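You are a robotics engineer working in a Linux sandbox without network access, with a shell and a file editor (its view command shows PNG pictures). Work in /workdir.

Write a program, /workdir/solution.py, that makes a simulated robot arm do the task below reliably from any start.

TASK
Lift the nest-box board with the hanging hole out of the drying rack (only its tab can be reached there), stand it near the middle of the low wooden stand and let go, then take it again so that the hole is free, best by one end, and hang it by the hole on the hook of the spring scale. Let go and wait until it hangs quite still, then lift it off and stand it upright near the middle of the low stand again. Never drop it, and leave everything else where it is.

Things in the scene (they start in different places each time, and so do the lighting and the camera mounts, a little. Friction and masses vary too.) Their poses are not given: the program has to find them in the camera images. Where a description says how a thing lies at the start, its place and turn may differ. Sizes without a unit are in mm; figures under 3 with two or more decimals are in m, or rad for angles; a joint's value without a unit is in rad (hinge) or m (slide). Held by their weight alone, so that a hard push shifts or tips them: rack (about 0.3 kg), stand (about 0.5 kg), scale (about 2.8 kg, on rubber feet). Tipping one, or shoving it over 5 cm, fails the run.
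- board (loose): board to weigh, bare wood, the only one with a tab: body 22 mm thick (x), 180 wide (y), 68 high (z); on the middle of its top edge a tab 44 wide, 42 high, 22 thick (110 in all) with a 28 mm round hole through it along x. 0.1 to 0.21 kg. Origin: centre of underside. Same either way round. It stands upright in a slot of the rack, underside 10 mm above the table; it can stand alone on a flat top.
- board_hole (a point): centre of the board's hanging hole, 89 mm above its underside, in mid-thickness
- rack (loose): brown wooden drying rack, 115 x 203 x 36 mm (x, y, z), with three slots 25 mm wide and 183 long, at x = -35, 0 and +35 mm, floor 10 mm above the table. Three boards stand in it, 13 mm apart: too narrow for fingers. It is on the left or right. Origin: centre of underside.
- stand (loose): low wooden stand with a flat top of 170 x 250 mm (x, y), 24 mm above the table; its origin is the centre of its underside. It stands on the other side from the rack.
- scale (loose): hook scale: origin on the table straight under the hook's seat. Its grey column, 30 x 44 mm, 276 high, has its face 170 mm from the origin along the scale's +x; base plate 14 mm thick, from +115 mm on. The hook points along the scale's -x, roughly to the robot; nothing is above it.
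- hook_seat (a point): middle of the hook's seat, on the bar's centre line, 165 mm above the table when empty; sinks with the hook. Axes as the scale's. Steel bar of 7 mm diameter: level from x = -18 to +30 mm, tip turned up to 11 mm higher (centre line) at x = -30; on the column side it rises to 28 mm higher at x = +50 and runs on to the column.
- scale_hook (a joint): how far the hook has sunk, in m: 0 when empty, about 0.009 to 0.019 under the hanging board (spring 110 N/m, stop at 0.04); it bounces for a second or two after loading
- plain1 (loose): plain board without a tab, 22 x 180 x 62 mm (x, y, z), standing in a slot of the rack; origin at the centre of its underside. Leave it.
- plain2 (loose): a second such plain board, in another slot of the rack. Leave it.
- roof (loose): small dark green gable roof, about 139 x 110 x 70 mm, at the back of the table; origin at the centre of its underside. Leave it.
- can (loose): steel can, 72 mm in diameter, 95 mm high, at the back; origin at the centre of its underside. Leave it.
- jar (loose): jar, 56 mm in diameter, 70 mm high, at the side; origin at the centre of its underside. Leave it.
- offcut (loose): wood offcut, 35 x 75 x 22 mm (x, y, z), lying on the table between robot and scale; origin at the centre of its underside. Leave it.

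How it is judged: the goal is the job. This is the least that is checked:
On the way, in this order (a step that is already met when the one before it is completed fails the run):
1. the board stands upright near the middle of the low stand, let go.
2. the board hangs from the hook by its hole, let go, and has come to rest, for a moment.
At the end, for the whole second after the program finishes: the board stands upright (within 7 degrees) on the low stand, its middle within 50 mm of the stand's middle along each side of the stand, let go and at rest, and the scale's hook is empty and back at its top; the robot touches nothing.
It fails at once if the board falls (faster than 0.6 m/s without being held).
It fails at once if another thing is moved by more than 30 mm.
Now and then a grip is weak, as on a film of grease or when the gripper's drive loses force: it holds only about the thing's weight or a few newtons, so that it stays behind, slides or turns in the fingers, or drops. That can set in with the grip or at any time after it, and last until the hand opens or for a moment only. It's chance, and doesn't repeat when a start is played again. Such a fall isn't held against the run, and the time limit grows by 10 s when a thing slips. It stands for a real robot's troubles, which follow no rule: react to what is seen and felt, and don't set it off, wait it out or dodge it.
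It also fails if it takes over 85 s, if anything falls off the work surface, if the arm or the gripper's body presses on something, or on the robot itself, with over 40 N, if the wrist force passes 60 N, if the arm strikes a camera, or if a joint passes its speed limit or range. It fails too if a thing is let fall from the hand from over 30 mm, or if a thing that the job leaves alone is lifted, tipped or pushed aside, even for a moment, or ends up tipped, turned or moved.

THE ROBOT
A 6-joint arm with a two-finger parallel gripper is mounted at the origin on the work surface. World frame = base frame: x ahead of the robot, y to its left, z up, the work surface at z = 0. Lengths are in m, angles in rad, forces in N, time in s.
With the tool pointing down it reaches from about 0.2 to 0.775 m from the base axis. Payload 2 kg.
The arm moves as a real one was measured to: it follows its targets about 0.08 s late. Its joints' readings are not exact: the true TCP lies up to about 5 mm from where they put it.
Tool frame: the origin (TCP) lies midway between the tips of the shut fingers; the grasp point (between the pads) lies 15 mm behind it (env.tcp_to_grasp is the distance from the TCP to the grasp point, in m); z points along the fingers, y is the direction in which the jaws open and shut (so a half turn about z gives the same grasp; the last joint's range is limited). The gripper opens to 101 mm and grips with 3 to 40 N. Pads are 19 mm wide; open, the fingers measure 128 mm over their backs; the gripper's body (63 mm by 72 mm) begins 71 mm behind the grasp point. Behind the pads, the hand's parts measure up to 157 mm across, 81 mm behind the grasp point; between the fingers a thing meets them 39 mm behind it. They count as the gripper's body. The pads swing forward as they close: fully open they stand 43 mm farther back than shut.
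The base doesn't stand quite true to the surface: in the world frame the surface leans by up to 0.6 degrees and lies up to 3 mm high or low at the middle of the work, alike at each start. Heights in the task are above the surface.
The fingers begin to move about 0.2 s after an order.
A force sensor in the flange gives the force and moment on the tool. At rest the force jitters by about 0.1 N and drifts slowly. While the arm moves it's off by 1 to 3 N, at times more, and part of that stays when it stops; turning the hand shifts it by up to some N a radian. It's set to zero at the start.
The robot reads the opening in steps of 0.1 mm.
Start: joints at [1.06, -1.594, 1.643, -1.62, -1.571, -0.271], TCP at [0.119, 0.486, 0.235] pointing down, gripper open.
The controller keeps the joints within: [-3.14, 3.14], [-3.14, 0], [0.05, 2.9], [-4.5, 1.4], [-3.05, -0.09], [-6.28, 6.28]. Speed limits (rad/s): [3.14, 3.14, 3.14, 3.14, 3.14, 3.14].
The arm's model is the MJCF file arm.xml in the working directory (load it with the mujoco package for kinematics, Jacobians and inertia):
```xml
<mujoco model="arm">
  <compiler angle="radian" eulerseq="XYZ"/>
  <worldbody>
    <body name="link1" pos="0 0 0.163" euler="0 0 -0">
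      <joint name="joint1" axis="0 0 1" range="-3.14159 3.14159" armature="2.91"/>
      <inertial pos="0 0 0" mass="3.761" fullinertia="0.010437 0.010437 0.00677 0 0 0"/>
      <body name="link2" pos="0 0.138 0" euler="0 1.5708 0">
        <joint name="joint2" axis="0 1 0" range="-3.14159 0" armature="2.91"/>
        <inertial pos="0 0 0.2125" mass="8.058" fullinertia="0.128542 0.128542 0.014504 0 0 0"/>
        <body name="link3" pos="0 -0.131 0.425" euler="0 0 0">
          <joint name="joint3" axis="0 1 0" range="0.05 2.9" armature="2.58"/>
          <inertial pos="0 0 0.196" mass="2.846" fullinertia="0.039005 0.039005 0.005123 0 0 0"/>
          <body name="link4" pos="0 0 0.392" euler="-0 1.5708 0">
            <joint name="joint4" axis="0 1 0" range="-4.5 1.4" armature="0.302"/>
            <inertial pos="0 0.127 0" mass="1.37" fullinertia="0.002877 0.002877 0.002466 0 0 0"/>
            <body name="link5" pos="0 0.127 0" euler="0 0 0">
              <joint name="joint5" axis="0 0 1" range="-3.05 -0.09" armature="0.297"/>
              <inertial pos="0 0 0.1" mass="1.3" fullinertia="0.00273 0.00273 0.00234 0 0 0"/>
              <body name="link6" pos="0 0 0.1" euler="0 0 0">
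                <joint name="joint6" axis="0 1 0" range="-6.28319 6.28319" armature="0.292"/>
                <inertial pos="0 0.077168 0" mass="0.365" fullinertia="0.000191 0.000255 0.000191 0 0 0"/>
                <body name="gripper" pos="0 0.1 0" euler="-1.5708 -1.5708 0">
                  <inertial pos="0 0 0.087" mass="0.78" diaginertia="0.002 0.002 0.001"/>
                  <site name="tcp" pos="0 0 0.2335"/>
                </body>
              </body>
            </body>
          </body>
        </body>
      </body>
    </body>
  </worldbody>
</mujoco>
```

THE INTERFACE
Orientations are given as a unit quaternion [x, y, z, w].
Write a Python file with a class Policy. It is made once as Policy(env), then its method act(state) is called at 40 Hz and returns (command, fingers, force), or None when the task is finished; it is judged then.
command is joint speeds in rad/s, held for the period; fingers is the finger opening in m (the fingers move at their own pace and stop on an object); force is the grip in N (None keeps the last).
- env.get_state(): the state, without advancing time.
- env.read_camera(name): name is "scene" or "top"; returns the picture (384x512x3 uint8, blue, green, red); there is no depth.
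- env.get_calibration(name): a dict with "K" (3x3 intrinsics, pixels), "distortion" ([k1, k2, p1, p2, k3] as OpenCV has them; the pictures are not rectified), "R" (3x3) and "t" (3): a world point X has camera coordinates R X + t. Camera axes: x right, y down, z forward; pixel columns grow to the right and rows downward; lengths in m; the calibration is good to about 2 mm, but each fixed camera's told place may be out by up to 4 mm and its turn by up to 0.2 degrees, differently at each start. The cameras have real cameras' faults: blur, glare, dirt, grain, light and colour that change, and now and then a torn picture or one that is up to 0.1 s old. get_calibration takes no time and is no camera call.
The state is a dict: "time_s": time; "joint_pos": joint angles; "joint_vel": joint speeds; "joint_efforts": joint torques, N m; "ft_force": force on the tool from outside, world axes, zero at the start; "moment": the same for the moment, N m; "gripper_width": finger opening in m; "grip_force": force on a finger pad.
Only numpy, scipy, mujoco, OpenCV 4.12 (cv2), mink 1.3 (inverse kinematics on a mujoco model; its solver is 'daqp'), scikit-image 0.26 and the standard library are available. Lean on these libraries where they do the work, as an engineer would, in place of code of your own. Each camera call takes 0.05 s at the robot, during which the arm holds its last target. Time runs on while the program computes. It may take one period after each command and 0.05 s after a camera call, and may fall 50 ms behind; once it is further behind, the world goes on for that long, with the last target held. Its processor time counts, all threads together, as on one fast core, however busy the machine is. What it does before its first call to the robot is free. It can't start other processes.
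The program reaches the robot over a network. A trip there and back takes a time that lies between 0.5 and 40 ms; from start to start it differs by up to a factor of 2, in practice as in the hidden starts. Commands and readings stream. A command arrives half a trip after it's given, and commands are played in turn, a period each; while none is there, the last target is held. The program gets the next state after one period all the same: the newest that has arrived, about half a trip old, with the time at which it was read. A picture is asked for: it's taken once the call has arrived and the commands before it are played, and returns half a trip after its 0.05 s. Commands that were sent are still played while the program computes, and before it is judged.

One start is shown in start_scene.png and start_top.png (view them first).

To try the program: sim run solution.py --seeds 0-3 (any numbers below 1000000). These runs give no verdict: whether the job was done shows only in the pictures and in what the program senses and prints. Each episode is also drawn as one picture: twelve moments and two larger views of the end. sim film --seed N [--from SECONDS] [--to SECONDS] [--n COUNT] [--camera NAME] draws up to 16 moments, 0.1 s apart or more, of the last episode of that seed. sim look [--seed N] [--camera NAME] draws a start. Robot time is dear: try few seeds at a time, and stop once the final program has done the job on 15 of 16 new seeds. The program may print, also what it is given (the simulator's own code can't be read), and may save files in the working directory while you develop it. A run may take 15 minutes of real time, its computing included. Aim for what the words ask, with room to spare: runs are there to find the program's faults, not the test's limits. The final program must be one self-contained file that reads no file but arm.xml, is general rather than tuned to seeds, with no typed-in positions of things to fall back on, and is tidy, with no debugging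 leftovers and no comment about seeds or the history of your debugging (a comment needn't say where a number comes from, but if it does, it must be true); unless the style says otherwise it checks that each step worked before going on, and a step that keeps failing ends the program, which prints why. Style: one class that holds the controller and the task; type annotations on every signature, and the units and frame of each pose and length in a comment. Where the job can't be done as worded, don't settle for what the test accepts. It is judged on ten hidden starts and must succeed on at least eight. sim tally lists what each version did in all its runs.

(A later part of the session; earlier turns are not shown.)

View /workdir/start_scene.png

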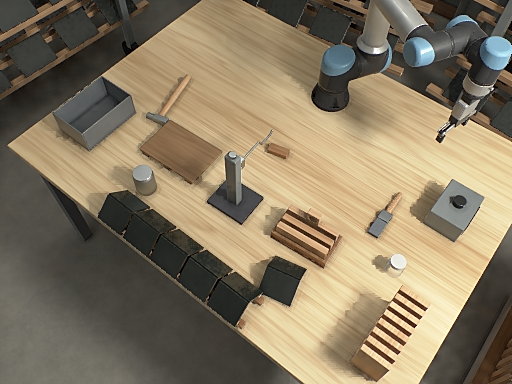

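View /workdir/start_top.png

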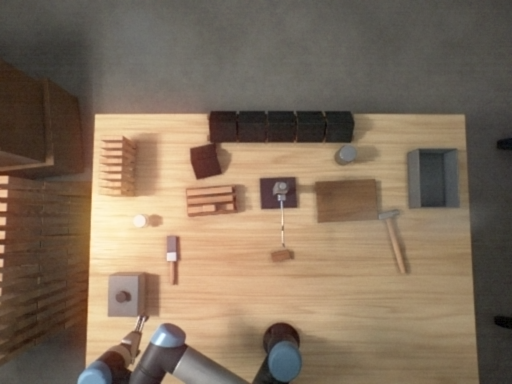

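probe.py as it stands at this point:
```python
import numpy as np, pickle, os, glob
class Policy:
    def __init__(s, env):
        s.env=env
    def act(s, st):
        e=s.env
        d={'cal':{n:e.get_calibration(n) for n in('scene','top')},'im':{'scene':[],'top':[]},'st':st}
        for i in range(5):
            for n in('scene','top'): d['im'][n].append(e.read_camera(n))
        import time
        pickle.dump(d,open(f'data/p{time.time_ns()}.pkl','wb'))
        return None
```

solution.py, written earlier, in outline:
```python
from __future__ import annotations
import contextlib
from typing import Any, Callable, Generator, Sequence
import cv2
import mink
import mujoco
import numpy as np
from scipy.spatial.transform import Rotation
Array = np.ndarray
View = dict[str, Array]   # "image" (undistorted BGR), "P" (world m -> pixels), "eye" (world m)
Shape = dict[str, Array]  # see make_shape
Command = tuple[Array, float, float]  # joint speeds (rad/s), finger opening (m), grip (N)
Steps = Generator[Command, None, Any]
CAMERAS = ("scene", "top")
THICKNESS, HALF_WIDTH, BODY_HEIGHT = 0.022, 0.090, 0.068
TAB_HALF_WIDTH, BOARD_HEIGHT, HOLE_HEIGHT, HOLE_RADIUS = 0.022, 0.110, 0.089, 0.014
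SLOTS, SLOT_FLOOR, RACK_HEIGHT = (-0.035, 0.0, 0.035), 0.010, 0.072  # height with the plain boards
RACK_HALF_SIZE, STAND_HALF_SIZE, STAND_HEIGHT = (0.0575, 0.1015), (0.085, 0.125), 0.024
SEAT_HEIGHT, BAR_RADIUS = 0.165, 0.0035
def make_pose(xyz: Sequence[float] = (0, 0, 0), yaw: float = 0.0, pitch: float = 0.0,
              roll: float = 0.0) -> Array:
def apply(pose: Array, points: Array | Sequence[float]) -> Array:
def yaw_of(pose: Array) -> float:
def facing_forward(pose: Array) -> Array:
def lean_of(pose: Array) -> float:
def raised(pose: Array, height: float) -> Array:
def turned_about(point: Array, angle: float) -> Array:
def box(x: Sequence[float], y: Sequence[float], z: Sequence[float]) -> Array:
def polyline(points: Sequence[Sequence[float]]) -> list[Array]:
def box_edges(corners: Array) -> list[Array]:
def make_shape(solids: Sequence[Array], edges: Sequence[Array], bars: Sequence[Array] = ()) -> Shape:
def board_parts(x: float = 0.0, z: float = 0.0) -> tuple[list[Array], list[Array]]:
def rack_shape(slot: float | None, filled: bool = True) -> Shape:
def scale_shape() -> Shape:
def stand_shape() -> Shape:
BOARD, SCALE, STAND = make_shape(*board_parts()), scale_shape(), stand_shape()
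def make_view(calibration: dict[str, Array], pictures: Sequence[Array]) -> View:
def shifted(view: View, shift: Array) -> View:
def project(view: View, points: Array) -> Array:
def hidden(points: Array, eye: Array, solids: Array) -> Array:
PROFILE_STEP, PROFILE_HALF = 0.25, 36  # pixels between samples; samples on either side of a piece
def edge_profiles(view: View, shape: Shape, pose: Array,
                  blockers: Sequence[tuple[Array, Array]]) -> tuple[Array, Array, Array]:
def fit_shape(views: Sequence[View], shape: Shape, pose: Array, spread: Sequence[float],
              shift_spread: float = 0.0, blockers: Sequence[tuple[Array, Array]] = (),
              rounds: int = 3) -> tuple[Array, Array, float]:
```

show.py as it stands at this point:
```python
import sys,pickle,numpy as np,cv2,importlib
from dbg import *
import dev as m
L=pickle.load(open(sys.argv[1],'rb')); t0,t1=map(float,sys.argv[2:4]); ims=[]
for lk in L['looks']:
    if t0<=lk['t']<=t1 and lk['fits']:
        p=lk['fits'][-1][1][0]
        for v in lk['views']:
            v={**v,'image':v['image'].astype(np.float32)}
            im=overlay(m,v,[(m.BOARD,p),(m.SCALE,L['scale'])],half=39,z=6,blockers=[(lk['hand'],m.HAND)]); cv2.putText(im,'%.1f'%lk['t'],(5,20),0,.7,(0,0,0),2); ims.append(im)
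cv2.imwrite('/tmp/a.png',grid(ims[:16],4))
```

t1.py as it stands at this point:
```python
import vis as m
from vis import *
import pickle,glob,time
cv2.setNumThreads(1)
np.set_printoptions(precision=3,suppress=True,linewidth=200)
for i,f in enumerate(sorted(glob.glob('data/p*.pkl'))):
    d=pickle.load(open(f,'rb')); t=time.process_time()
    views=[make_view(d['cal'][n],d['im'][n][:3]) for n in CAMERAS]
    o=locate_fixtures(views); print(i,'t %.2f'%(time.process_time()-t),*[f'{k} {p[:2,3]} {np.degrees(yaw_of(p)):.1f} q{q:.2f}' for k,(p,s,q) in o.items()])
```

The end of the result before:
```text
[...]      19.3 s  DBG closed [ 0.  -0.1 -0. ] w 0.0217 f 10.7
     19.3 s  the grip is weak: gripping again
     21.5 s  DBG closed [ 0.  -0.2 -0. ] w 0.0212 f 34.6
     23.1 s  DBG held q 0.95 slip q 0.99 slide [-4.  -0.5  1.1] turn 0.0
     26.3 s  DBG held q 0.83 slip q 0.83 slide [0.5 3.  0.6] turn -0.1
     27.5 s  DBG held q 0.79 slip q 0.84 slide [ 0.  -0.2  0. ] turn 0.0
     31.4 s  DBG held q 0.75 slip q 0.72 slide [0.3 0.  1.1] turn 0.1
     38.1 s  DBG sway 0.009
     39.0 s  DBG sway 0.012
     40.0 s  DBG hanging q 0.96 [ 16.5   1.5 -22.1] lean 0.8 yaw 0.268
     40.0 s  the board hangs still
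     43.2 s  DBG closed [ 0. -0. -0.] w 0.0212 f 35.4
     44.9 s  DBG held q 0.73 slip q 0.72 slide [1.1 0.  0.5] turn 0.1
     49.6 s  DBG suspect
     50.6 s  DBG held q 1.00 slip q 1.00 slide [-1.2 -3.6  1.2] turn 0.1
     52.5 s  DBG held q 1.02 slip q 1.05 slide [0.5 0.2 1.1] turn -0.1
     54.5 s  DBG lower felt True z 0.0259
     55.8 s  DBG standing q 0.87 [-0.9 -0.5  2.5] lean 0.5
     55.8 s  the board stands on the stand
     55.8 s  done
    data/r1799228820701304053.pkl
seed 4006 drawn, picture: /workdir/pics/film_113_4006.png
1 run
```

```bash
cd /workdir && cat old/vis_v20.py old/ctl_v20.py | grep -v DBG | diff - solution.py | grep '^[>]' | cut -c3-; awk 'length>120' solution.py; python - <<'E'
import ast,numpy as np
t=ast.parse(open('solution.py').read())
print([n.name for n in ast.walk(t) if isinstance(n,ast.FunctionDef) and (n.returns is None or any(a.annotation is None and a.arg!='self' for a in n.args.args))],[n.name for n in ast.walk(t) if isinstance(n,ast.ClassDef)], np.linspace(-.4,.4,17)[8])
E
python -m pyflakes solution.py 2>&1 | head; wc -l solution.py
```

```text
REACH = 0.775  # m from the base axis
    # The stand is a little redder than the table, which fills the middle of each picture; under glare, only darker.
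    matches = []
    for features in (redness, [5 * (r - g) - g for r, g in zip(red, green)]):
        matches += [(score, pose) for score, pose in search_plan(views, features, red_top, STAND_HEIGHT, yaws, 12)
                    if pose[1, 3] * rack[0][1, 3] < 0 and np.hypot(*pose[:2, 3]) < REACH][:3]  # on the other side
    stand = best(STAND, matches, [0])
    # Only the fine detail of the log brightness is kept, since lamps flicker in bands across the picture.
    logs = [np.log(np.float32(cv2.cvtColor(picture, cv2.COLOR_BGR2GRAY)) + 10) for picture in pictures]
    greys = np.array([cv2.GaussianBlur(log, (0, 0), 0.7) - cv2.GaussianBlur(log, (0, 0), 2.5) for log in logs])
PAST_TIP, OVER_SEAT = (-0.019, 0.004), (0.003, 0.0)
LEVEL_SEAT = (-0.006, 0.017)  # the same x, least and most, for a board that rests on the level part of the bar
MAX_SKEW = 0.4  # rad that the board may be turned on the bar before the hand comes too near the hook
ROOMY = 0.008  # m between the hanging board and the boards left in the rack
        self.sensed = mink.Configuration(self.model)  # the joints as lately read
        self.seat_x, self.seat_yaw = OVER_SEAT[0], 0.0  # m and rad, scale frame: where the board is to hang
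        self.obstructed = False  # whether the rack has proved to leave the board no room to hang
        self.sensed.update(self.mean("joint_pos", 5))
        mujoco.mj_jacSite(self.model, self.sensed.data, jacobian, None, self.model.site("tcp").id)
        axes = self.sensed.get_transform_frame_to_world("tcp", "site").rotation().as_matrix()
    def on_hook(self, x: float, z: float, yaw: float = 0.0) -> Array:
        """World pose of the upright board with its hole at (x, 0, z) m from the empty seat; scale's axes, rad."""
        return self.scale @ make_pose((x, 0, SEAT_HEIGHT + z - HOLE_HEIGHT), yaw)

    def on_seat(self, z: float) -> Array:
        """Like on_hook, at the place and turn chosen for the board."""
        return self.on_hook(self.seat_x, z, self.seat_yaw)
    def plain_gap(self, pose: Array) -> float:
        """Room (m), seen from above, between the boards left in the rack and the upright board at a world pose."""
        footprint = np.mgrid[-1:1:3j, -1:1:91j, 0:1].reshape(3, -1).T * [THICKNESS / 2, HALF_WIDTH, 0]
        x, y, _ = apply(np.linalg.inv(self.rack) @ pose, footprint).T
        return min(float(np.maximum(abs(x - slot) - THICKNESS / 2, abs(y) - HALF_WIDTH).min())
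                   for slot in SLOTS if slot != self.slot_x)

    def choose_seat(self) -> None:
        """Choose where the board is to hang: square in mid-seat, unless the boards in the rack stand under that."""
        def merit(seat: tuple[float, float]) -> float:
            gap = self.plain_gap(self.on_hook(seat[0], HANGING, seat[1]))
            return min(gap, ROOMY) - 0.1 * abs(seat[0] - OVER_SEAT[0]) - 0.01 * abs(seat[1])

        places = np.arange(LEVEL_SEAT[0] - 0.003, LEVEL_SEAT[1] + 0.001, 0.002)
        yaws = np.linspace(-MAX_SKEW, MAX_SKEW, 17)
        self.seat_x, self.seat_yaw = max(((x, yaw) for x in places for yaw in yaws), key=merit)

        self.choose_seat()
        along = float(np.clip(apply(np.linalg.inv(self.scale), self.board[:3, 3])[0], *LEVEL_SEAT))
        guesses = [self.on_hook(along, HANGING, yaw) for yaw in np.unique(np.linspace(0, self.seat_yaw, 9))]
        pose, quality = self.fit_board(self.look()[:1], guesses, (0.0004, 0.003, 0.005, 0.02, 0.005, 0.02))
        guesses += [self.board] + [self.on_hook(x, HANGING) for x in LEVEL_SEAT] + [self.on_seat(HANGING)]
        if not by_slot and self.fit_board(self.first_views, [pose], NEARLY, 1)[1] > 0.85 * quality:
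            return pose, 0.0  # those edges were there from the start
    def align(self, goal: Array) -> Steps:
        """Bring the held board to a world pose (m) by the hook, and confirm it by eye."""
            yield from self.align(self.on_hook(*BEFORE_HOOK))
            if (yield from self.slide_along_hook([AT_TIP, ON_TIP, PAST_TIP, (self.seat_x, OVER_SEAT[1])], 0.035)):
        if (yield from self.rest_on_hook()):
            self.place = "hook"
        else:
            self.obstructed = True
            yield from self.leave_hook()
        """With the hook through its hole, lower the board onto it and let go. Returns False if there is no room."""
        if self.plain_gap(self.on_hook(*OVER_SEAT)) < ROOMY and not (yield from self.pass_plain_boards()):
            return False
        yield from self.move_board([self.on_seat(HANGING)], 0.04, self.pushed(6.0, 0.8))
        return True

    def pass_plain_boards(self) -> Steps:
        """Creep down past the tops of the boards in the rack, giving way if they are met. Returns whether it could."""
        for _ in range(2):
            yield from self.move_board([self.on_seat(0.002)], 0.04, self.pushed(5.0, 0.5))
            yield from self.wait(0.25)
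            if (yield from self.move_board([self.on_seat(-0.011)], 0.010, self.pushed(3.0, 0.2))):
                return True
            self.note("the board met those in the rack")
            yield from self.move_board([self.on_seat(0.002)], 0.04)
            self.seat_x += 0.003 * np.sign(self.seat_x - OVER_SEAT[0])
        return False
            still = still + 1 if motion < 0.06 + 0.025 * spell else 0  # pixels; widens, for very grainy pictures
        too_low = RACK_HEIGHT + 0.008 - (self.board @ BY_END)[2, 3]  # m: the rack may stand under the fingers
        yield from self.take(raised(BY_END, max(too_low, 0.0)))
        yield from self.leave_hook()

    def leave_hook(self) -> Steps:
        """Raise the held board off the hook's seat, draw it over the tip and stand it on the stand."""
        along = apply(np.linalg.inv(self.scale), self.held_board()[:3, 3])[0]
        yield from self.align(self.on_hook(along, OVER_SEAT[1], yaw_of(np.linalg.inv(self.scale) @ self.held_board())))
            over_seat = yield from self.move_board([self.on_seat(min(z, 0.0))], 0.04, self.pushed(6.0, 0.8))
            if over_seat and (yield from self.rest_on_hook()):
        while astray or not (self.place == "stand" and (self.weighed or self.obstructed)):
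        self.note("done" if self.weighed else "giving up: the boards in the rack leave the board no room to hang")
[] ['Policy'] 0.0
1304 solution.py
```

```bash
cd /workdir && sim run solution.py --seeds 5000-5005 2>&1 | cut -c1-170
```

```text
seed 5000: ran (46.57 s, 1.48 s of it while the program computed)
  peaks (forces smoothed over 0.04 s; joint_speed as a share of its limit): {'wrist_N': 13.81, 'joint_speed': 0.55}
  printed:
     14.9 s  the board stands on the stand
     19.0 s  the grip is weak: gripping again
     32.7 s  the board hangs still
     44.9 s  the board stands on the stand
     44.9 s  done
seed 5001: ran (45.98 s, 1.5 s of it while the program computed)
  peaks (forces smoothed over 0.04 s; joint_speed as a share of its limit): {'wrist_N': 20.44, 'joint_speed': 0.64}
  printed:
     15.2 s  the board stands on the stand
     31.7 s  the board hangs still
     44.2 s  the board stands on the stand
     44.2 s  done
seed 5002: ran (46.43 s, 1.64 s of it while the program computed)
  peaks (forces smoothed over 0.04 s; joint_speed as a share of its limit): {'wrist_N': 20.49, 'joint_speed': 0.59}
  printed:
     15.2 s  the board stands on the stand
     31.3 s  the board hangs still
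     44.7 s  the board stands on the stand
     44.7 s  done
seed 5003: ran (47.31 s, 1.49 s of it while the program computed)
  peaks (forces smoothed over 0.04 s; joint_speed as a share of its limit): {'wrist_N': 14.48, 'joint_speed': 0.38}
  printed:
     15.9 s  the board stands on the stand
     32.3 s  the board hangs still
     45.6 s  the board stands on the stand
     45.6 s  done
seed 5004: ran (51.78 s, 1.79 s of it while the program computed)
  peaks (forces smoothed over 0.04 s; joint_speed as a share of its limit): {'wrist_N': 14.32, 'joint_speed': 0.68}
  printed:
     14.6 s  the board stands on the stand
     18.4 s  the grip is weak: gripping again
     20.1 s  the grip is weak: gripping again
     35.8 s  the board hangs still
     50.1 s  the board stands on the stand
     50.1 s  done
seed 5005: ran (45.63 s, 1.48 s of it while the program computed)
  peaks (forces smoothed over 0.04 s; joint_speed as a share of its limit): {'wrist_N': 9.89, 'joint_speed': 0.54}
  printed:
     15.3 s  the board stands on the stand
     31.4 s  the board hangs still
     43.9 s  the board stands on the stand
     43.9 s  done
seed 5000 drawn, picture: /workdir/pics/film_119_5000.png
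seed 5001 drawn, picture: /workdir/pics/film_119_5001.png
seed 5002 drawn, picture: /workdir/pics/film_119_5002.png
seed 5003 drawn, picture: /workdir/pics/film_119_5003.png
seed 5004 drawn, picture: /workdir/pics/film_119_5004.png
seed 5005 drawn, picture: /workdir/pics/film_119_5005.png
6 run
```

```bash
cd /workdir && sim run solution.py --seeds 5006-5010 2>&1 | cut -c1-170
```

```text
seed 5006: ran (51.14 s, 1.62 s of it while the program computed)
  peaks (forces smoothed over 0.04 s; joint_speed as a share of its limit): {'wrist_N': 10.22, 'joint_speed': 0.41}
  printed:
     15.8 s  the board stands on the stand
     36.2 s  the board hangs still
     49.4 s  the board stands on the stand
     49.4 s  done
seed 5007: ran (48.09 s, 1.62 s of it while the program computed)
  peaks (forces smoothed over 0.04 s; joint_speed as a share of its limit): {'wrist_N': 14.49, 'joint_speed': 0.61}
  printed:
      7.0 s  the grip is weak: gripping again
     16.5 s  the board stands on the stand
     33.7 s  the board hangs still
     46.4 s  the board stands on the stand
     46.4 s  done
seed 5008: ran (47.52 s, 1.5 s of it while the program computed)
  peaks (forces smoothed over 0.04 s; joint_speed as a share of its limit): {'wrist_N': 13.72, 'joint_speed': 0.43}
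  printed:
     15.3 s  the board stands on the stand
     33.5 s  the board hangs still
     45.8 s  the board stands on the stand
     45.8 s  done
seed 5009: ran (45.7 s, 1.52 s of it while the program computed)
  peaks (forces smoothed over 0.04 s; joint_speed as a share of its limit): {'wrist_N': 11.67, 'joint_speed': 0.4}
  printed:
     15.2 s  the board stands on the stand
     31.4 s  the board hangs still
     44.0 s  the board stands on the stand
     44.0 s  done
seed 5010: ran (83.24 s, 2.52 s of it while the program computed)
  peaks (forces smoothed over 0.04 s; joint_speed as a share of its limit): {'wrist_N': 14.05, 'joint_speed': 0.51}
  printed:
     14.9 s  the board stands on the stand
     37.5 s  the board hangs still
     45.1 s  setback: the board slipped in the fingers
     58.8 s  setback: the board caught on the hook
     81.5 s  the board stands on the stand
     81.5 s  done
seed 5006 drawn, picture: /workdir/pics/film_124_5006.png
seed 5007 drawn, picture: /workdir/pics/film_124_5007.png
seed 5008 drawn, picture: /workdir/pics/film_124_5008.png
seed 5009 drawn, picture: /workdir/pics/film_124_5009.png
seed 5010 drawn, picture: /workdir/pics/film_124_5010.png
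5 run
```

```bash
cd /workdir && sim film --seed 5010 --from 40 --to 78 --n 16; sim tally | tail -2
```

View /workdir/pics/film_124_5010.png

```text
picture: /workdir/pics/part_5_5010.png
version 26, dev.py: 1 runs, on seeds 4006; peak wrist force 12 N, highest fall 0 mm, largest shift of a thing to be left alone 0 mm
version 27, solution.py as it stands: 11 runs, on seeds 5000-5010; peak wrist force 20 N, highest fall 1 mm, largest shift of a thing to be left alone 5 mm
```

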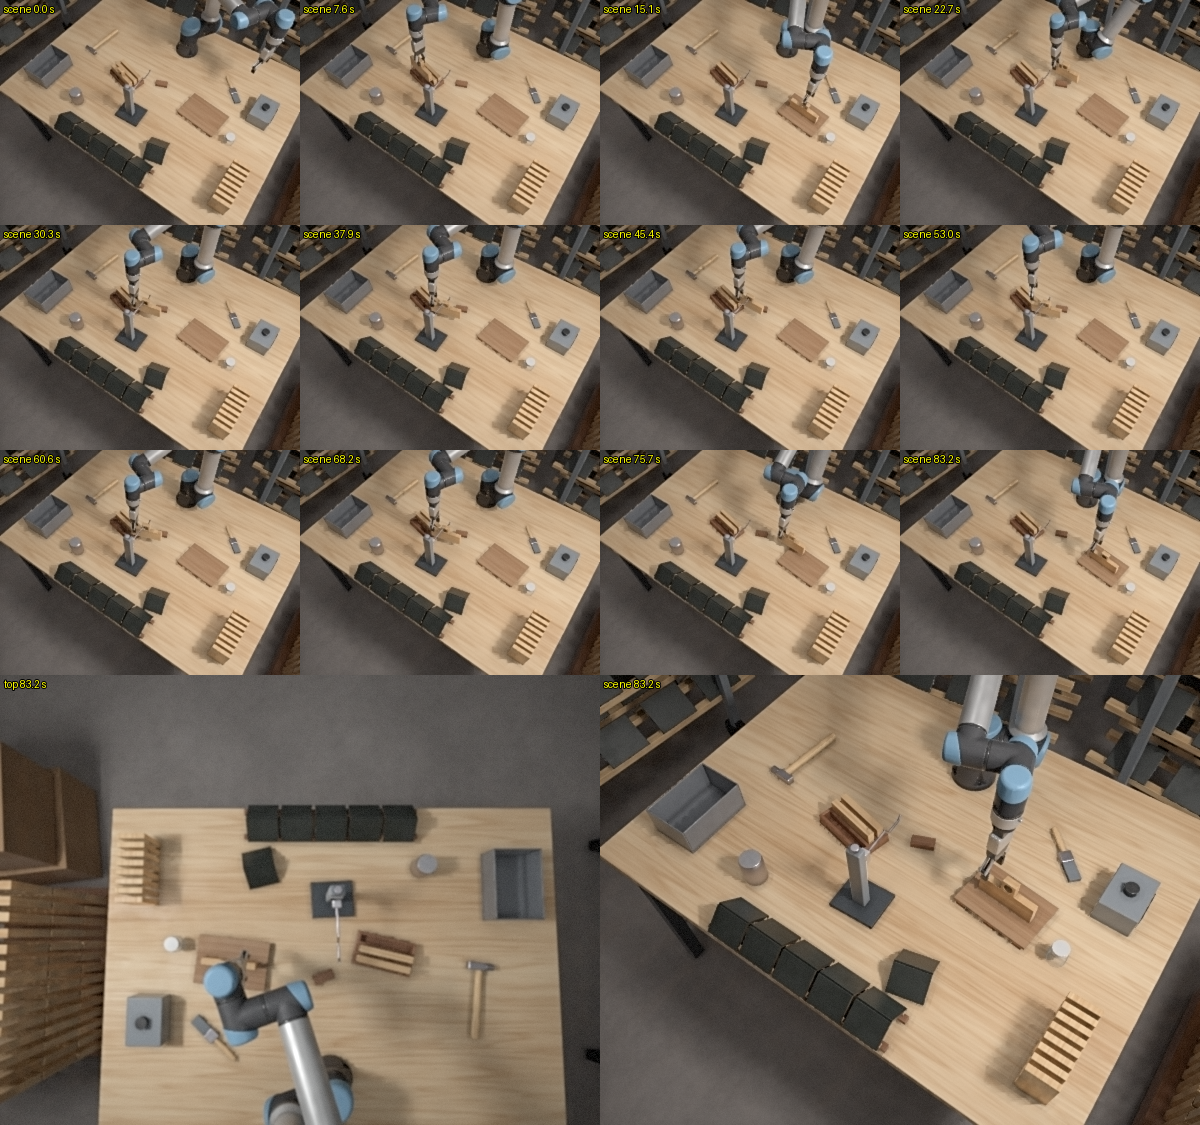

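View /workdir/pics/part_5_5010.png

```bash
cd /workdir && sim run dev.py --seeds 5010 2>&1 | cut -c1-170; sim tally | tail -3
```

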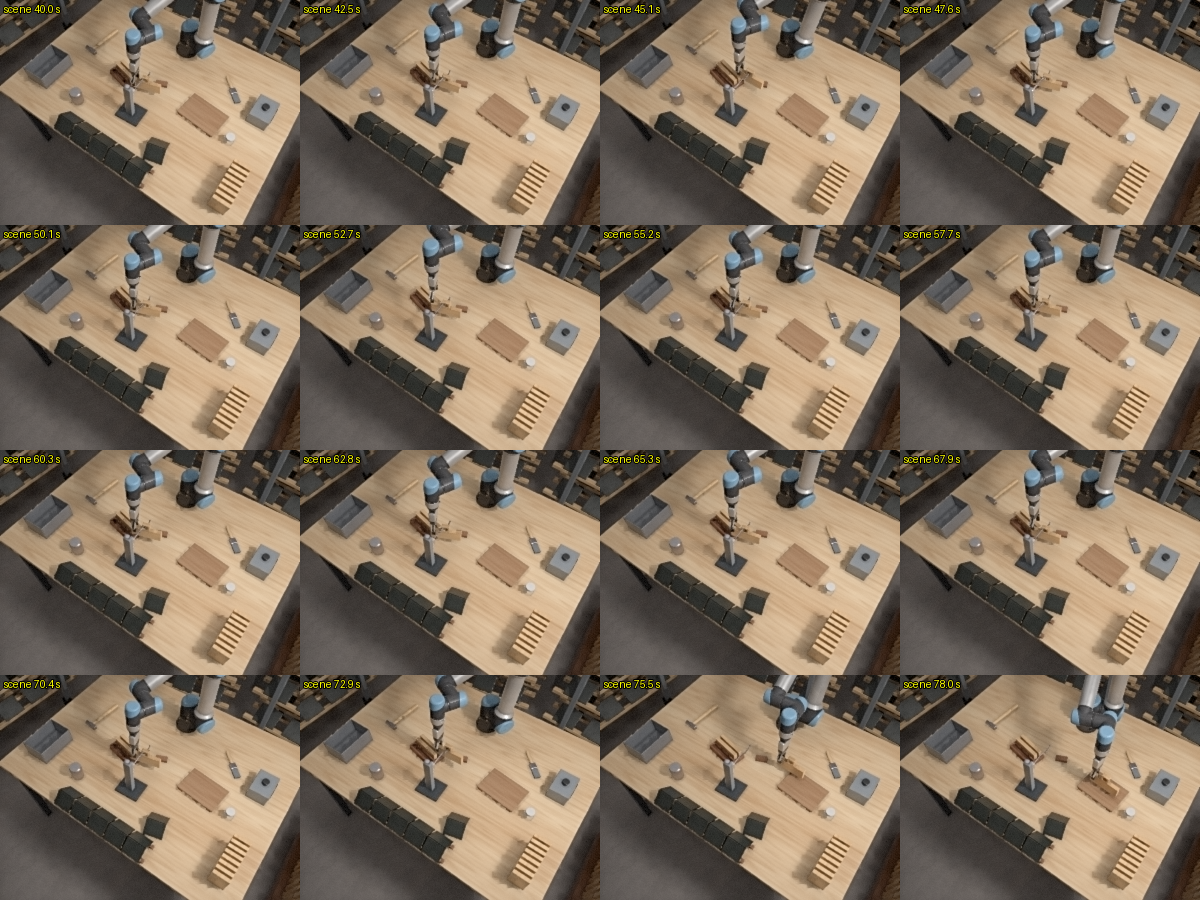

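```text
seed 5010: ran (52.95 s, 1.71 s of it while the program computed)
  peaks (forces smoothed over 0.04 s; joint_speed as a share of its limit): {'wrist_N': 17.22, 'joint_speed': 0.51}
  printed:
      0.0 s  DBG seat 0.015 0.35 gap 0.0085
      6.4 s  DBG closed [ 0.   0.4 -0. ] w 0.0212 f 34.5
     11.8 s  DBG held q 0.87 slip q 0.89 slide [-0.5 -5.3  0.5] turn 0.0
     13.5 s  DBG lower felt True z 0.0292
     13.5 s  DBG slope 0.0097
     14.8 s  DBG standing q 0.91 [-2.2 -1.   2.4] lean 0.4
     14.8 s  the board stands on the stand
     19.0 s  DBG closed [ 0.  -0.2 -0. ] w 0.0212 f 34.4
     20.7 s  DBG held q 1.02 slip q 1.02 slide [-3.6 -0.9  0.6] turn 0.0
     23.9 s  DBG held q 0.81 slip q 0.83 slide [1.8 3.1 0.9] turn -0.0
     25.1 s  DBG held q 0.81 slip q 0.82 slide [-0.1 -0.1  1.3] turn 0.1
     28.9 s  DBG held q 0.80 slip q 0.83 slide [-0.   0.1  1.3] turn 0.0
     35.3 s  DBG sway 0.005
     36.3 s  DBG sway 0.002
     37.4 s  DBG hanging q 0.93 [ 14.6   2.5 -20.6] lean 1.3 yaw 0.184
     37.4 s  the board hangs still
     40.6 s  DBG closed [ 0.   0.3 -0. ] w 0.0212 f 35.4
     42.3 s  DBG held q 0.83 slip q 0.83 slide [-0.1 -0.9  0.1] turn 0.0
     48.0 s  DBG held q 1.02 slip q 1.04 slide [-1.  -4.  -0.2] turn -0.0
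     49.9 s  DBG lower felt True z 0.0278
     51.2 s  DBG standing q 1.02 [-1.4 -1.2  0.6] lean 0.1
     51.2 s  the board stands on the stand
     51.2 s  done
    data/r1799229189092603965.pkl
seed 5010 drawn, picture: /workdir/pics/film_125_5010.png
1 run
version 25, solution.py: 11 runs, on seeds 4000-4010; peak wrist force 15 N, highest fall 0 mm, largest shift of a thing to be left alone 2 mm
version 26, dev.py: 2 runs, on seeds 4006,5010; peak wrist force 17 N, highest fall 0 mm, largest shift of a thing to be left alone 2 mm
version 27, solution.py as it stands: 11 runs, on seeds 5000-5010; peak wrist force 20 N, highest fall 1 mm, largest shift of a thing to be left alone 5 mm
```

```bash
cd /workdir && python plot.py data/r1799229189092603965.pkl 28 47; python - <<'E'
import solution as m, numpy as np, pickle
np.set_printoptions(precision=3,suppress=True,linewidth=200)
for f,sx in (('data/r1799229189092603965.pkl',None),('data/r1799228820701304053.pkl',None)):
    d=pickle.load(open(f,'rb')); p=m.Policy(None); p.scale,p.rack=d['scale'],d['rack']
    x=(np.linalg.inv(p.rack)@d['looks'][1]['board'])[0,3]; p.slot_x=min(m.SLOTS,key=lambda s:abs(s-x))
    rel=np.linalg.inv(p.scale)@p.rack; print(rel[:2,3],m.yaw_of(rel),p.slot_x)
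    for yaw in np.arange(-.4,.41,.05): print('%.2f'%yaw,np.round([1e3*p.plain_gap(p.on_hook(x,0,yaw)) for x in np.arange(-.009,.019,.002)]))
    F=np.array([np.linalg.norm(s['ft_force']) for s in d['st']]); t=np.array([s['time_s'] for s in d['st']]); print([(round(a,1),round(b)) for a,b in zip(t,F) if b>7])
    for l in (d['looks'][0],d['looks'][-1]):
        v=[{**x,'image':x['image'].astype(np.float32)} for x in l['views']]
        if l is d['looks'][0]: v=[m.shifted(a,s) for a,s in zip(v,m.locate_fixtures(v)['scale'][1])]
        print('rack',m.fit_shape(v,m.rack_shape(p.slot_x,l is d['looks'][0]),p.rack,m.NEARLY)[0][:2,3].round(4),'scale',m.fit_shape(v,m.SCALE,p.scale,m.NEARLY)[0][:2,3].round(4))
E
```

View /tmp/plot.png

```text
[-0.018 -0.163] -0.32197016317776145 0.035
-0.40 [ -8. -10. -11. -10.  -8.  -6.  -8. -10. -11.  -9.  -7.  -6.  -8. -10.]
-0.35 [-11.  -9.  -7.  -6.  -8. -10. -10.  -8.  -7.  -7.  -8. -10. -10.  -8.]
-0.30 [ -7.  -7.  -9. -10. -10.  -8.  -6.  -7.  -9. -11.  -9.  -8.  -6.  -5.]
-0.25 [ -9. -11. -10.  -8.  -6.  -8. -10. -11.  -9.  -7.  -5.  -6.  -8. -10.]
-0.20 [-10.  -8.  -7.  -9. -10. -11.  -9.  -7.  -5.  -7.  -9. -11. -10.  -8.]
-0.15 [ -7.  -9. -11. -11.  -9.  -7.  -5.  -7.  -9. -11.  -9.  -8.  -6.  -8.]
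-0.10 [-11. -10.  -9.  -7.  -6.  -8. -10. -11.  -9.  -7.  -7.  -9. -10. -10.]
-0.05 [ -9.  -7.  -6.  -8. -10. -10.  -9.  -7.  -7.  -9. -11. -10.  -8.  -6.]
-0.00 [ -7.  -9. -11. -10.  -8.  -7.  -8. -10. -11.  -9.  -7.  -7.  -9. -11.]
0.05 [-11. -10.  -8.  -6.  -8. -10. -10.  -9.  -7.  -7.  -9. -11. -10.  -8.]
0.10 [ -8.  -7.  -8. -10. -10.  -9.  -7.  -8. -10. -11.  -9.  -8.  -6.  -5.]
0.15 [ -9. -11.  -9.  -8.  -7.  -8. -10. -11.  -9.  -8.  -6.  -5.  -3.  -2.]
0.20 [ -9.  -8.  -7.  -9. -11. -10.  -8.  -8.  -6.  -5.  -3.  -2.  -0.   1.]
0.25 [ -7.  -9. -11. -10.  -8.  -7.  -5.  -4.  -3.  -1.  -0.   1.   3.   4.]
0.30 [-11. -10.  -8.  -7.  -5.  -4.  -3.  -1.  -0.   2.   3.   4.   6.   7.]
0.35 [-8. -6. -5. -4. -2. -1.  1.  2.  3.  4.  6.  7.  9. 10.]
0.40 [-4. -3. -2. -1.  1.  2.  3.  5.  6.  8.  8. 10. 11. 12.]
[(np.float64(13.3), 10), (np.float64(13.3), 14), (np.float64(13.3), 14), (np.float64(13.4), 13), (np.float64(13.4), 11), (np.float64(13.4), 7), (np.float64(17.9), 10), (np.float64(49.6), 13), (np.float64(49.7), 16), (np.float64(49.7), 19), (np.float64(49.7), 20), (np.float64(49.7), 17), (np.float64(49.8), 13), (np.float64(49.8), 8)]
rack [ 0.427 -0.184] scale [ 0.436 -0.02 ]
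rack [ 0.428 -0.185] scale [ 0.436 -0.02 ]
[ 0.035 -0.138] 0.3238336064788051 0.035
-0.40 [ -7.  -9.  -9. -11. -11. -11. -10. -11. -11. -10. -11. -10. -11.  -9.]
-0.35 [-10. -11. -11. -11. -11. -11. -10. -11. -10. -11. -10. -10. -10. -11.]
-0.30 [-11. -11. -11. -11. -10. -10. -11. -11. -11. -10. -10. -11. -11. -11.]
-0.25 [-11. -11. -10. -11. -11. -10. -11. -10. -10. -11. -11. -10. -11. -11.]
-0.20 [-10. -11. -11. -11. -11. -10. -11. -11. -11. -11. -10. -11. -11. -11.]
-0.15 [-11. -11. -11. -10. -11. -11. -11. -11. -10. -11. -11. -11. -11. -11.]
-0.10 [-11.  -9. -10. -11. -11. -11. -10. -10. -11. -11. -11. -11. -11. -11.]
-0.05 [-10. -11. -11. -11. -10. -10. -11. -11. -11. -11. -11. -11. -11. -11.]
-0.00 [-11. -11. -10.  -9. -10. -11. -11. -11. -11. -10. -11. -11. -11. -11.]
0.05 [ -9.  -8. -10. -11. -11. -11. -11. -10. -11. -11. -11. -11. -11. -10.]
0.10 [ -9. -11. -11. -11. -11.  -9. -10. -11. -11. -11. -10.  -9. -11. -11.]
0.15 [-11. -11. -10.  -8.  -9. -11. -11. -11. -10.  -8. -10. -11. -11. -11.]
0.20 [-10.  -8.  -9. -10. -11. -11.  -9.  -8.  -9. -11. -11. -10.  -9.  -7.]
0.25 [ -8. -10. -11. -10.  -8.  -7.  -9. -10. -11. -10.  -8.  -6.  -4.  -2.]
0.30 [-11. -10.  -8.  -6.  -8. -10. -11.  -9.  -7.  -5.  -3.  -2.   0.   2.]
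0.35 [ -8.  -6.  -8. -10. -11.  -9.  -7.  -6.  -4.  -2.  -0.   2.   4.   5.]
0.40 [ -9. -10. -11. -10.  -8.  -6.  -5.  -3.  -1.   0.   2.   4.   6.   7.]
[(np.float64(14.1), 10), (np.float64(14.1), 12), (np.float64(14.2), 12), (np.float64(14.2), 11), (np.float64(14.2), 8), (np.float64(54.2), 9), (np.float64(54.2), 12), (np.float64(54.3), 15), (np.float64(54.3), 15), (np.float64(54.3), 13), (np.float64(54.4), 9)]
rack [ 0.504 -0.23 ] scale [ 0.534 -0.09 ]
rack [ 0.503 -0.229] scale [ 0.534 -0.09 ]
```

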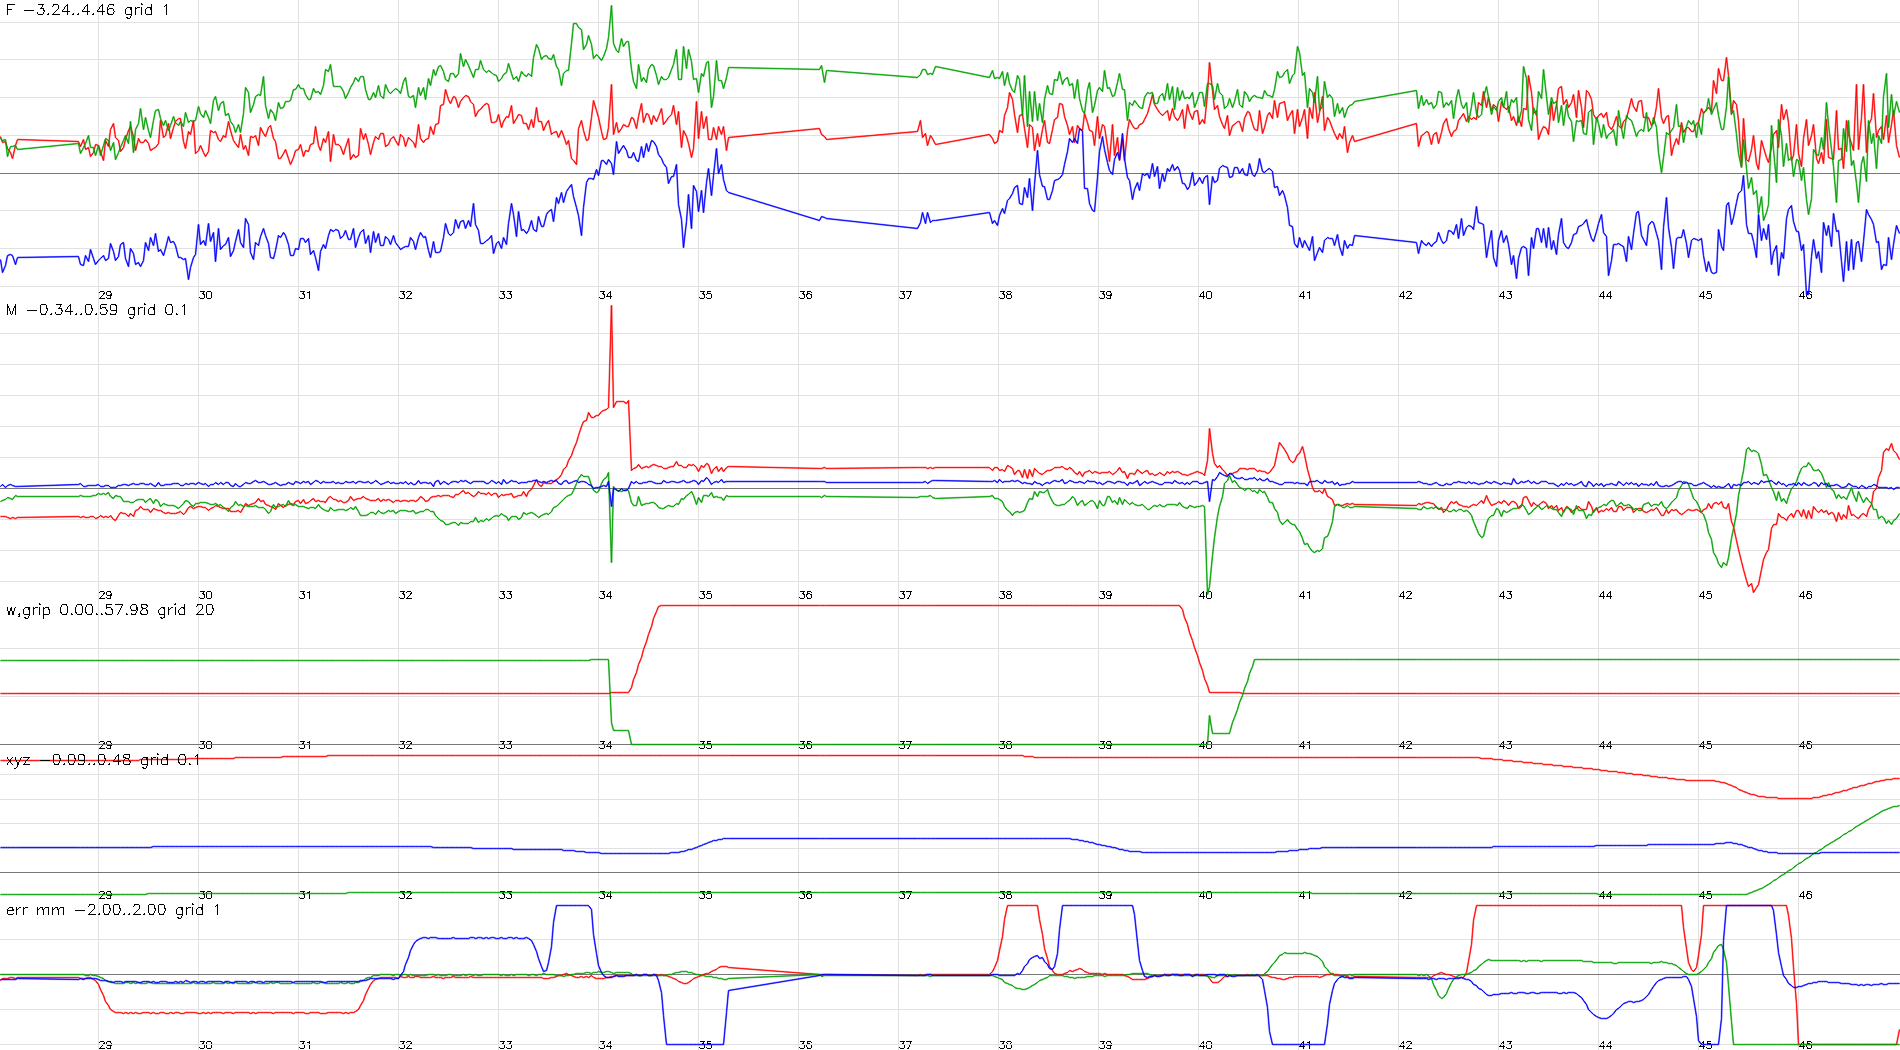

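```bash
cd /workdir && sim run solution.py --seeds 5011-5015 2>&1 | cut -c1-170; sim tally | tail -2
```

```text
seed 5011: ran (44.82 s, 1.52 s of it while the program computed)
  peaks (forces smoothed over 0.04 s; joint_speed as a share of its limit): {'wrist_N': 14.09, 'joint_speed': 0.71}
  printed:
     15.2 s  the board stands on the stand
     31.0 s  the board hangs still
     43.1 s  the board stands on the stand
     43.1 s  done
seed 5012: ran (47.28 s, 1.7 s of it while the program computed)
  peaks (forces smoothed over 0.04 s; joint_speed as a share of its limit): {'wrist_N': 9.2, 'joint_speed': 0.36}
  printed:
     15.7 s  the board stands on the stand
     32.5 s  the board hangs still
     45.6 s  the board stands on the stand
     45.6 s  done
seed 5013: ran (45.77 s, 1.68 s of it while the program computed)
  peaks (forces smoothed over 0.04 s; joint_speed as a share of its limit): {'wrist_N': 10.7, 'joint_speed': 0.5}
  printed:
     14.3 s  the board stands on the stand
     31.1 s  the board hangs still
     44.1 s  the board stands on the stand
     44.1 s  done
seed 5014: ran (49.63 s, 1.39 s of it while the program computed)
  peaks (forces smoothed over 0.04 s; joint_speed as a share of its limit): {'wrist_N': 11.38, 'joint_speed': 0.51}
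  printed:
      6.4 s  the grip is weak: gripping again
     17.3 s  the board stands on the stand
     34.5 s  the board met those in the rack
     36.7 s  the board met those in the rack
     47.9 s  the board stands on the stand
     47.9 s  giving up: the boards in the rack leave the board no room to hang
seed 5015: ran (54.03 s, 1.93 s of it while the program computed)
  peaks (forces smoothed over 0.04 s; joint_speed as a share of its limit): {'wrist_N': 12.16, 'joint_speed': 0.55}
  printed:
     15.5 s  the board stands on the stand
     36.2 s  the board hangs still
     52.3 s  the board stands on the stand
     52.3 s  done
seed 5011 drawn, picture: /workdir/pics/film_130_5011.png
seed 5012 drawn, picture: /workdir/pics/film_130_5012.png
seed 5013 drawn, picture: /workdir/pics/film_130_5013.png
seed 5014 drawn, picture: /workdir/pics/film_130_5014.png
seed 5015 drawn, picture: /workdir/pics/film_130_5015.png
5 run
version 26, dev.py: 2 runs, on seeds 4006,5010; peak wrist force 17 N, highest fall 0 mm, largest shift of a thing to be left alone 2 mm
version 27, solution.py as it stands: 16 runs, on seeds 5000-5015; peak wrist force 20 N, highest fall 1 mm, largest shift of a thing to be left alone 5 mm
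```

```bash
cd /workdir && python - <<'E'
import cv2,glob,numpy as np
ims=[]
for s in range(5000,5016):
    f=[x for x in sorted(glob.glob(f'pics/film_*_{s}.png')) if '_125_' not in x][-1]
    im=cv2.imread(f)[675:,600:][90:370,130:520].copy(); cv2.putText(im,str(s),(5,20),0,.7,(0,255,255),2); ims.append(im)
cv2.imwrite('/tmp/a.png',np.vstack([np.hstack(ims[i:i+4]) for i in range(0,16,4)]))
E
sim run probe.py --seeds 5014 | tail -1; python - <<'E'
import solution as m, numpy as np, cv2, pickle, glob
np.set_printoptions(precision=3,suppress=True,linewidth=200)
f=sorted(glob.glob('data/p*.pkl'))[-1]
d=pickle.load(open(f,'rb')); views=[m.make_view(d['cal'][n],d['im'][n]) for n in m.CAMERAS]
o=m.locate_fixtures(views); sx=(np.linalg.inv(o['rack'][0])@o['board'][0])[0,3]
rel=np.linalg.inv(o['scale'][0])@o['rack'][0]; print(rel[:2,3],np.degrees(m.yaw_of(rel)),sx)
p=m.Policy(None); p.scale,p.rack,p.slot_x=o['scale'][0],o['rack'][0],min(m.SLOTS,key=lambda x:abs(x-sx))
p.choose_seat(); print(p.seat_x,p.seat_yaw)
for yaw in np.arange(-.7,.71,.1): print('%.1f'%yaw,np.round([1e3*p.plain_gap(p.on_hook(x,0,yaw)) for x in np.arange(-.009,.02,.003)]))
E
```

View /tmp/a.png

```text
1 run
[0.    0.132] 9.176802692900399 0.03500000000000003
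0.017 -0.4
-0.7 [-6. -4. -3. -1.  1.  3.  4.  6.  7.  9.]
-0.6 [-10.  -8.  -6.  -5.  -3.  -1.   1.   3.   4.   6.]
-0.5 [-11. -11. -10.  -8.  -6.  -5.  -3.  -1.   1.   3.]
-0.4 [-11. -10. -11. -11. -10.  -8.  -6.  -4.  -2.  -0.]
-0.3 [-11. -11. -11. -11. -11. -11. -10.  -8.  -5.  -3.]
-0.2 [-11. -11. -11. -11. -11. -11. -11. -11. -10.  -7.]
-0.1 [-11. -11. -10. -11. -11. -11. -11. -11. -11. -11.]
-0.0 [-10.  -9. -11. -11. -10. -10. -11. -11.  -9. -11.]
0.1 [-10. -11.  -8.  -6.  -9. -11.  -9.  -7. -10. -11.]
0.2 [-10.  -7.  -9. -11.  -9.  -6.  -7. -10. -10.  -7.]
0.3 [ -9. -11. -11. -10.  -9. -11. -11.  -9.  -8. -11.]
0.4 [-11. -11. -11. -11. -11. -11. -10. -11. -11. -11.]
0.5 [-10. -11. -11. -11. -11. -11. -11. -11. -11. -11.]
0.6 [ -6.  -8. -10. -11. -11. -11. -11. -11. -11. -11.]
0.7 [ -3.  -4.  -6.  -8. -10. -11. -11. -11. -11. -11.]
```

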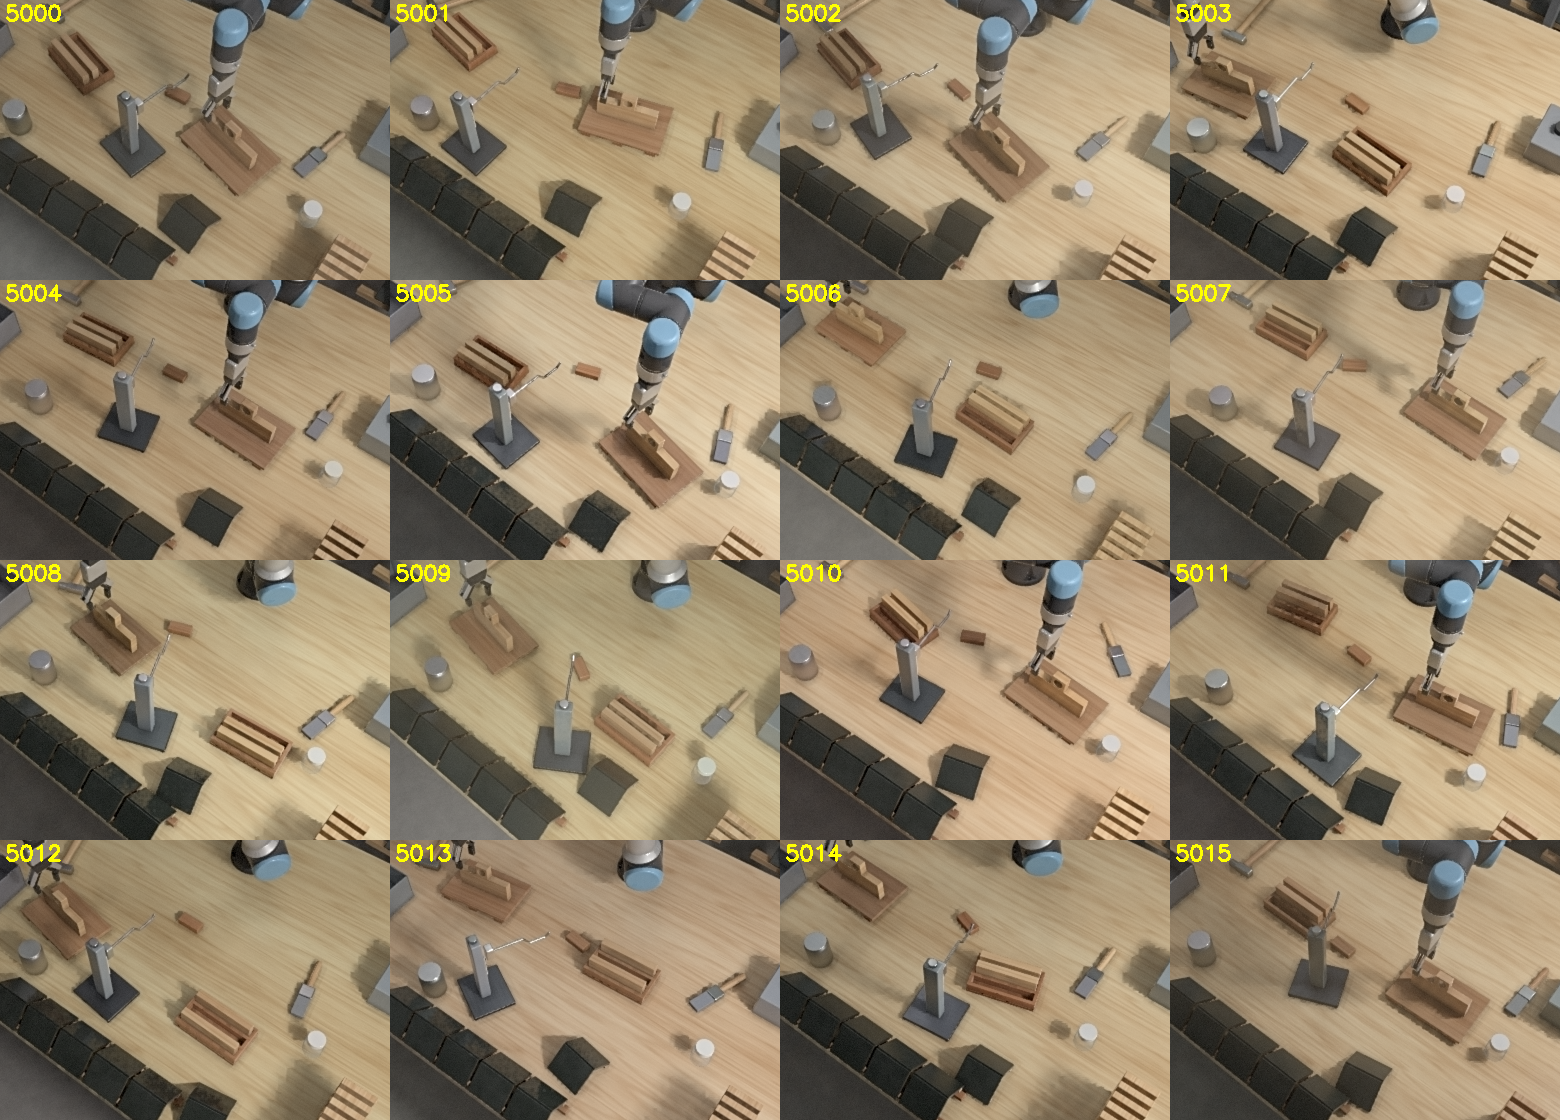

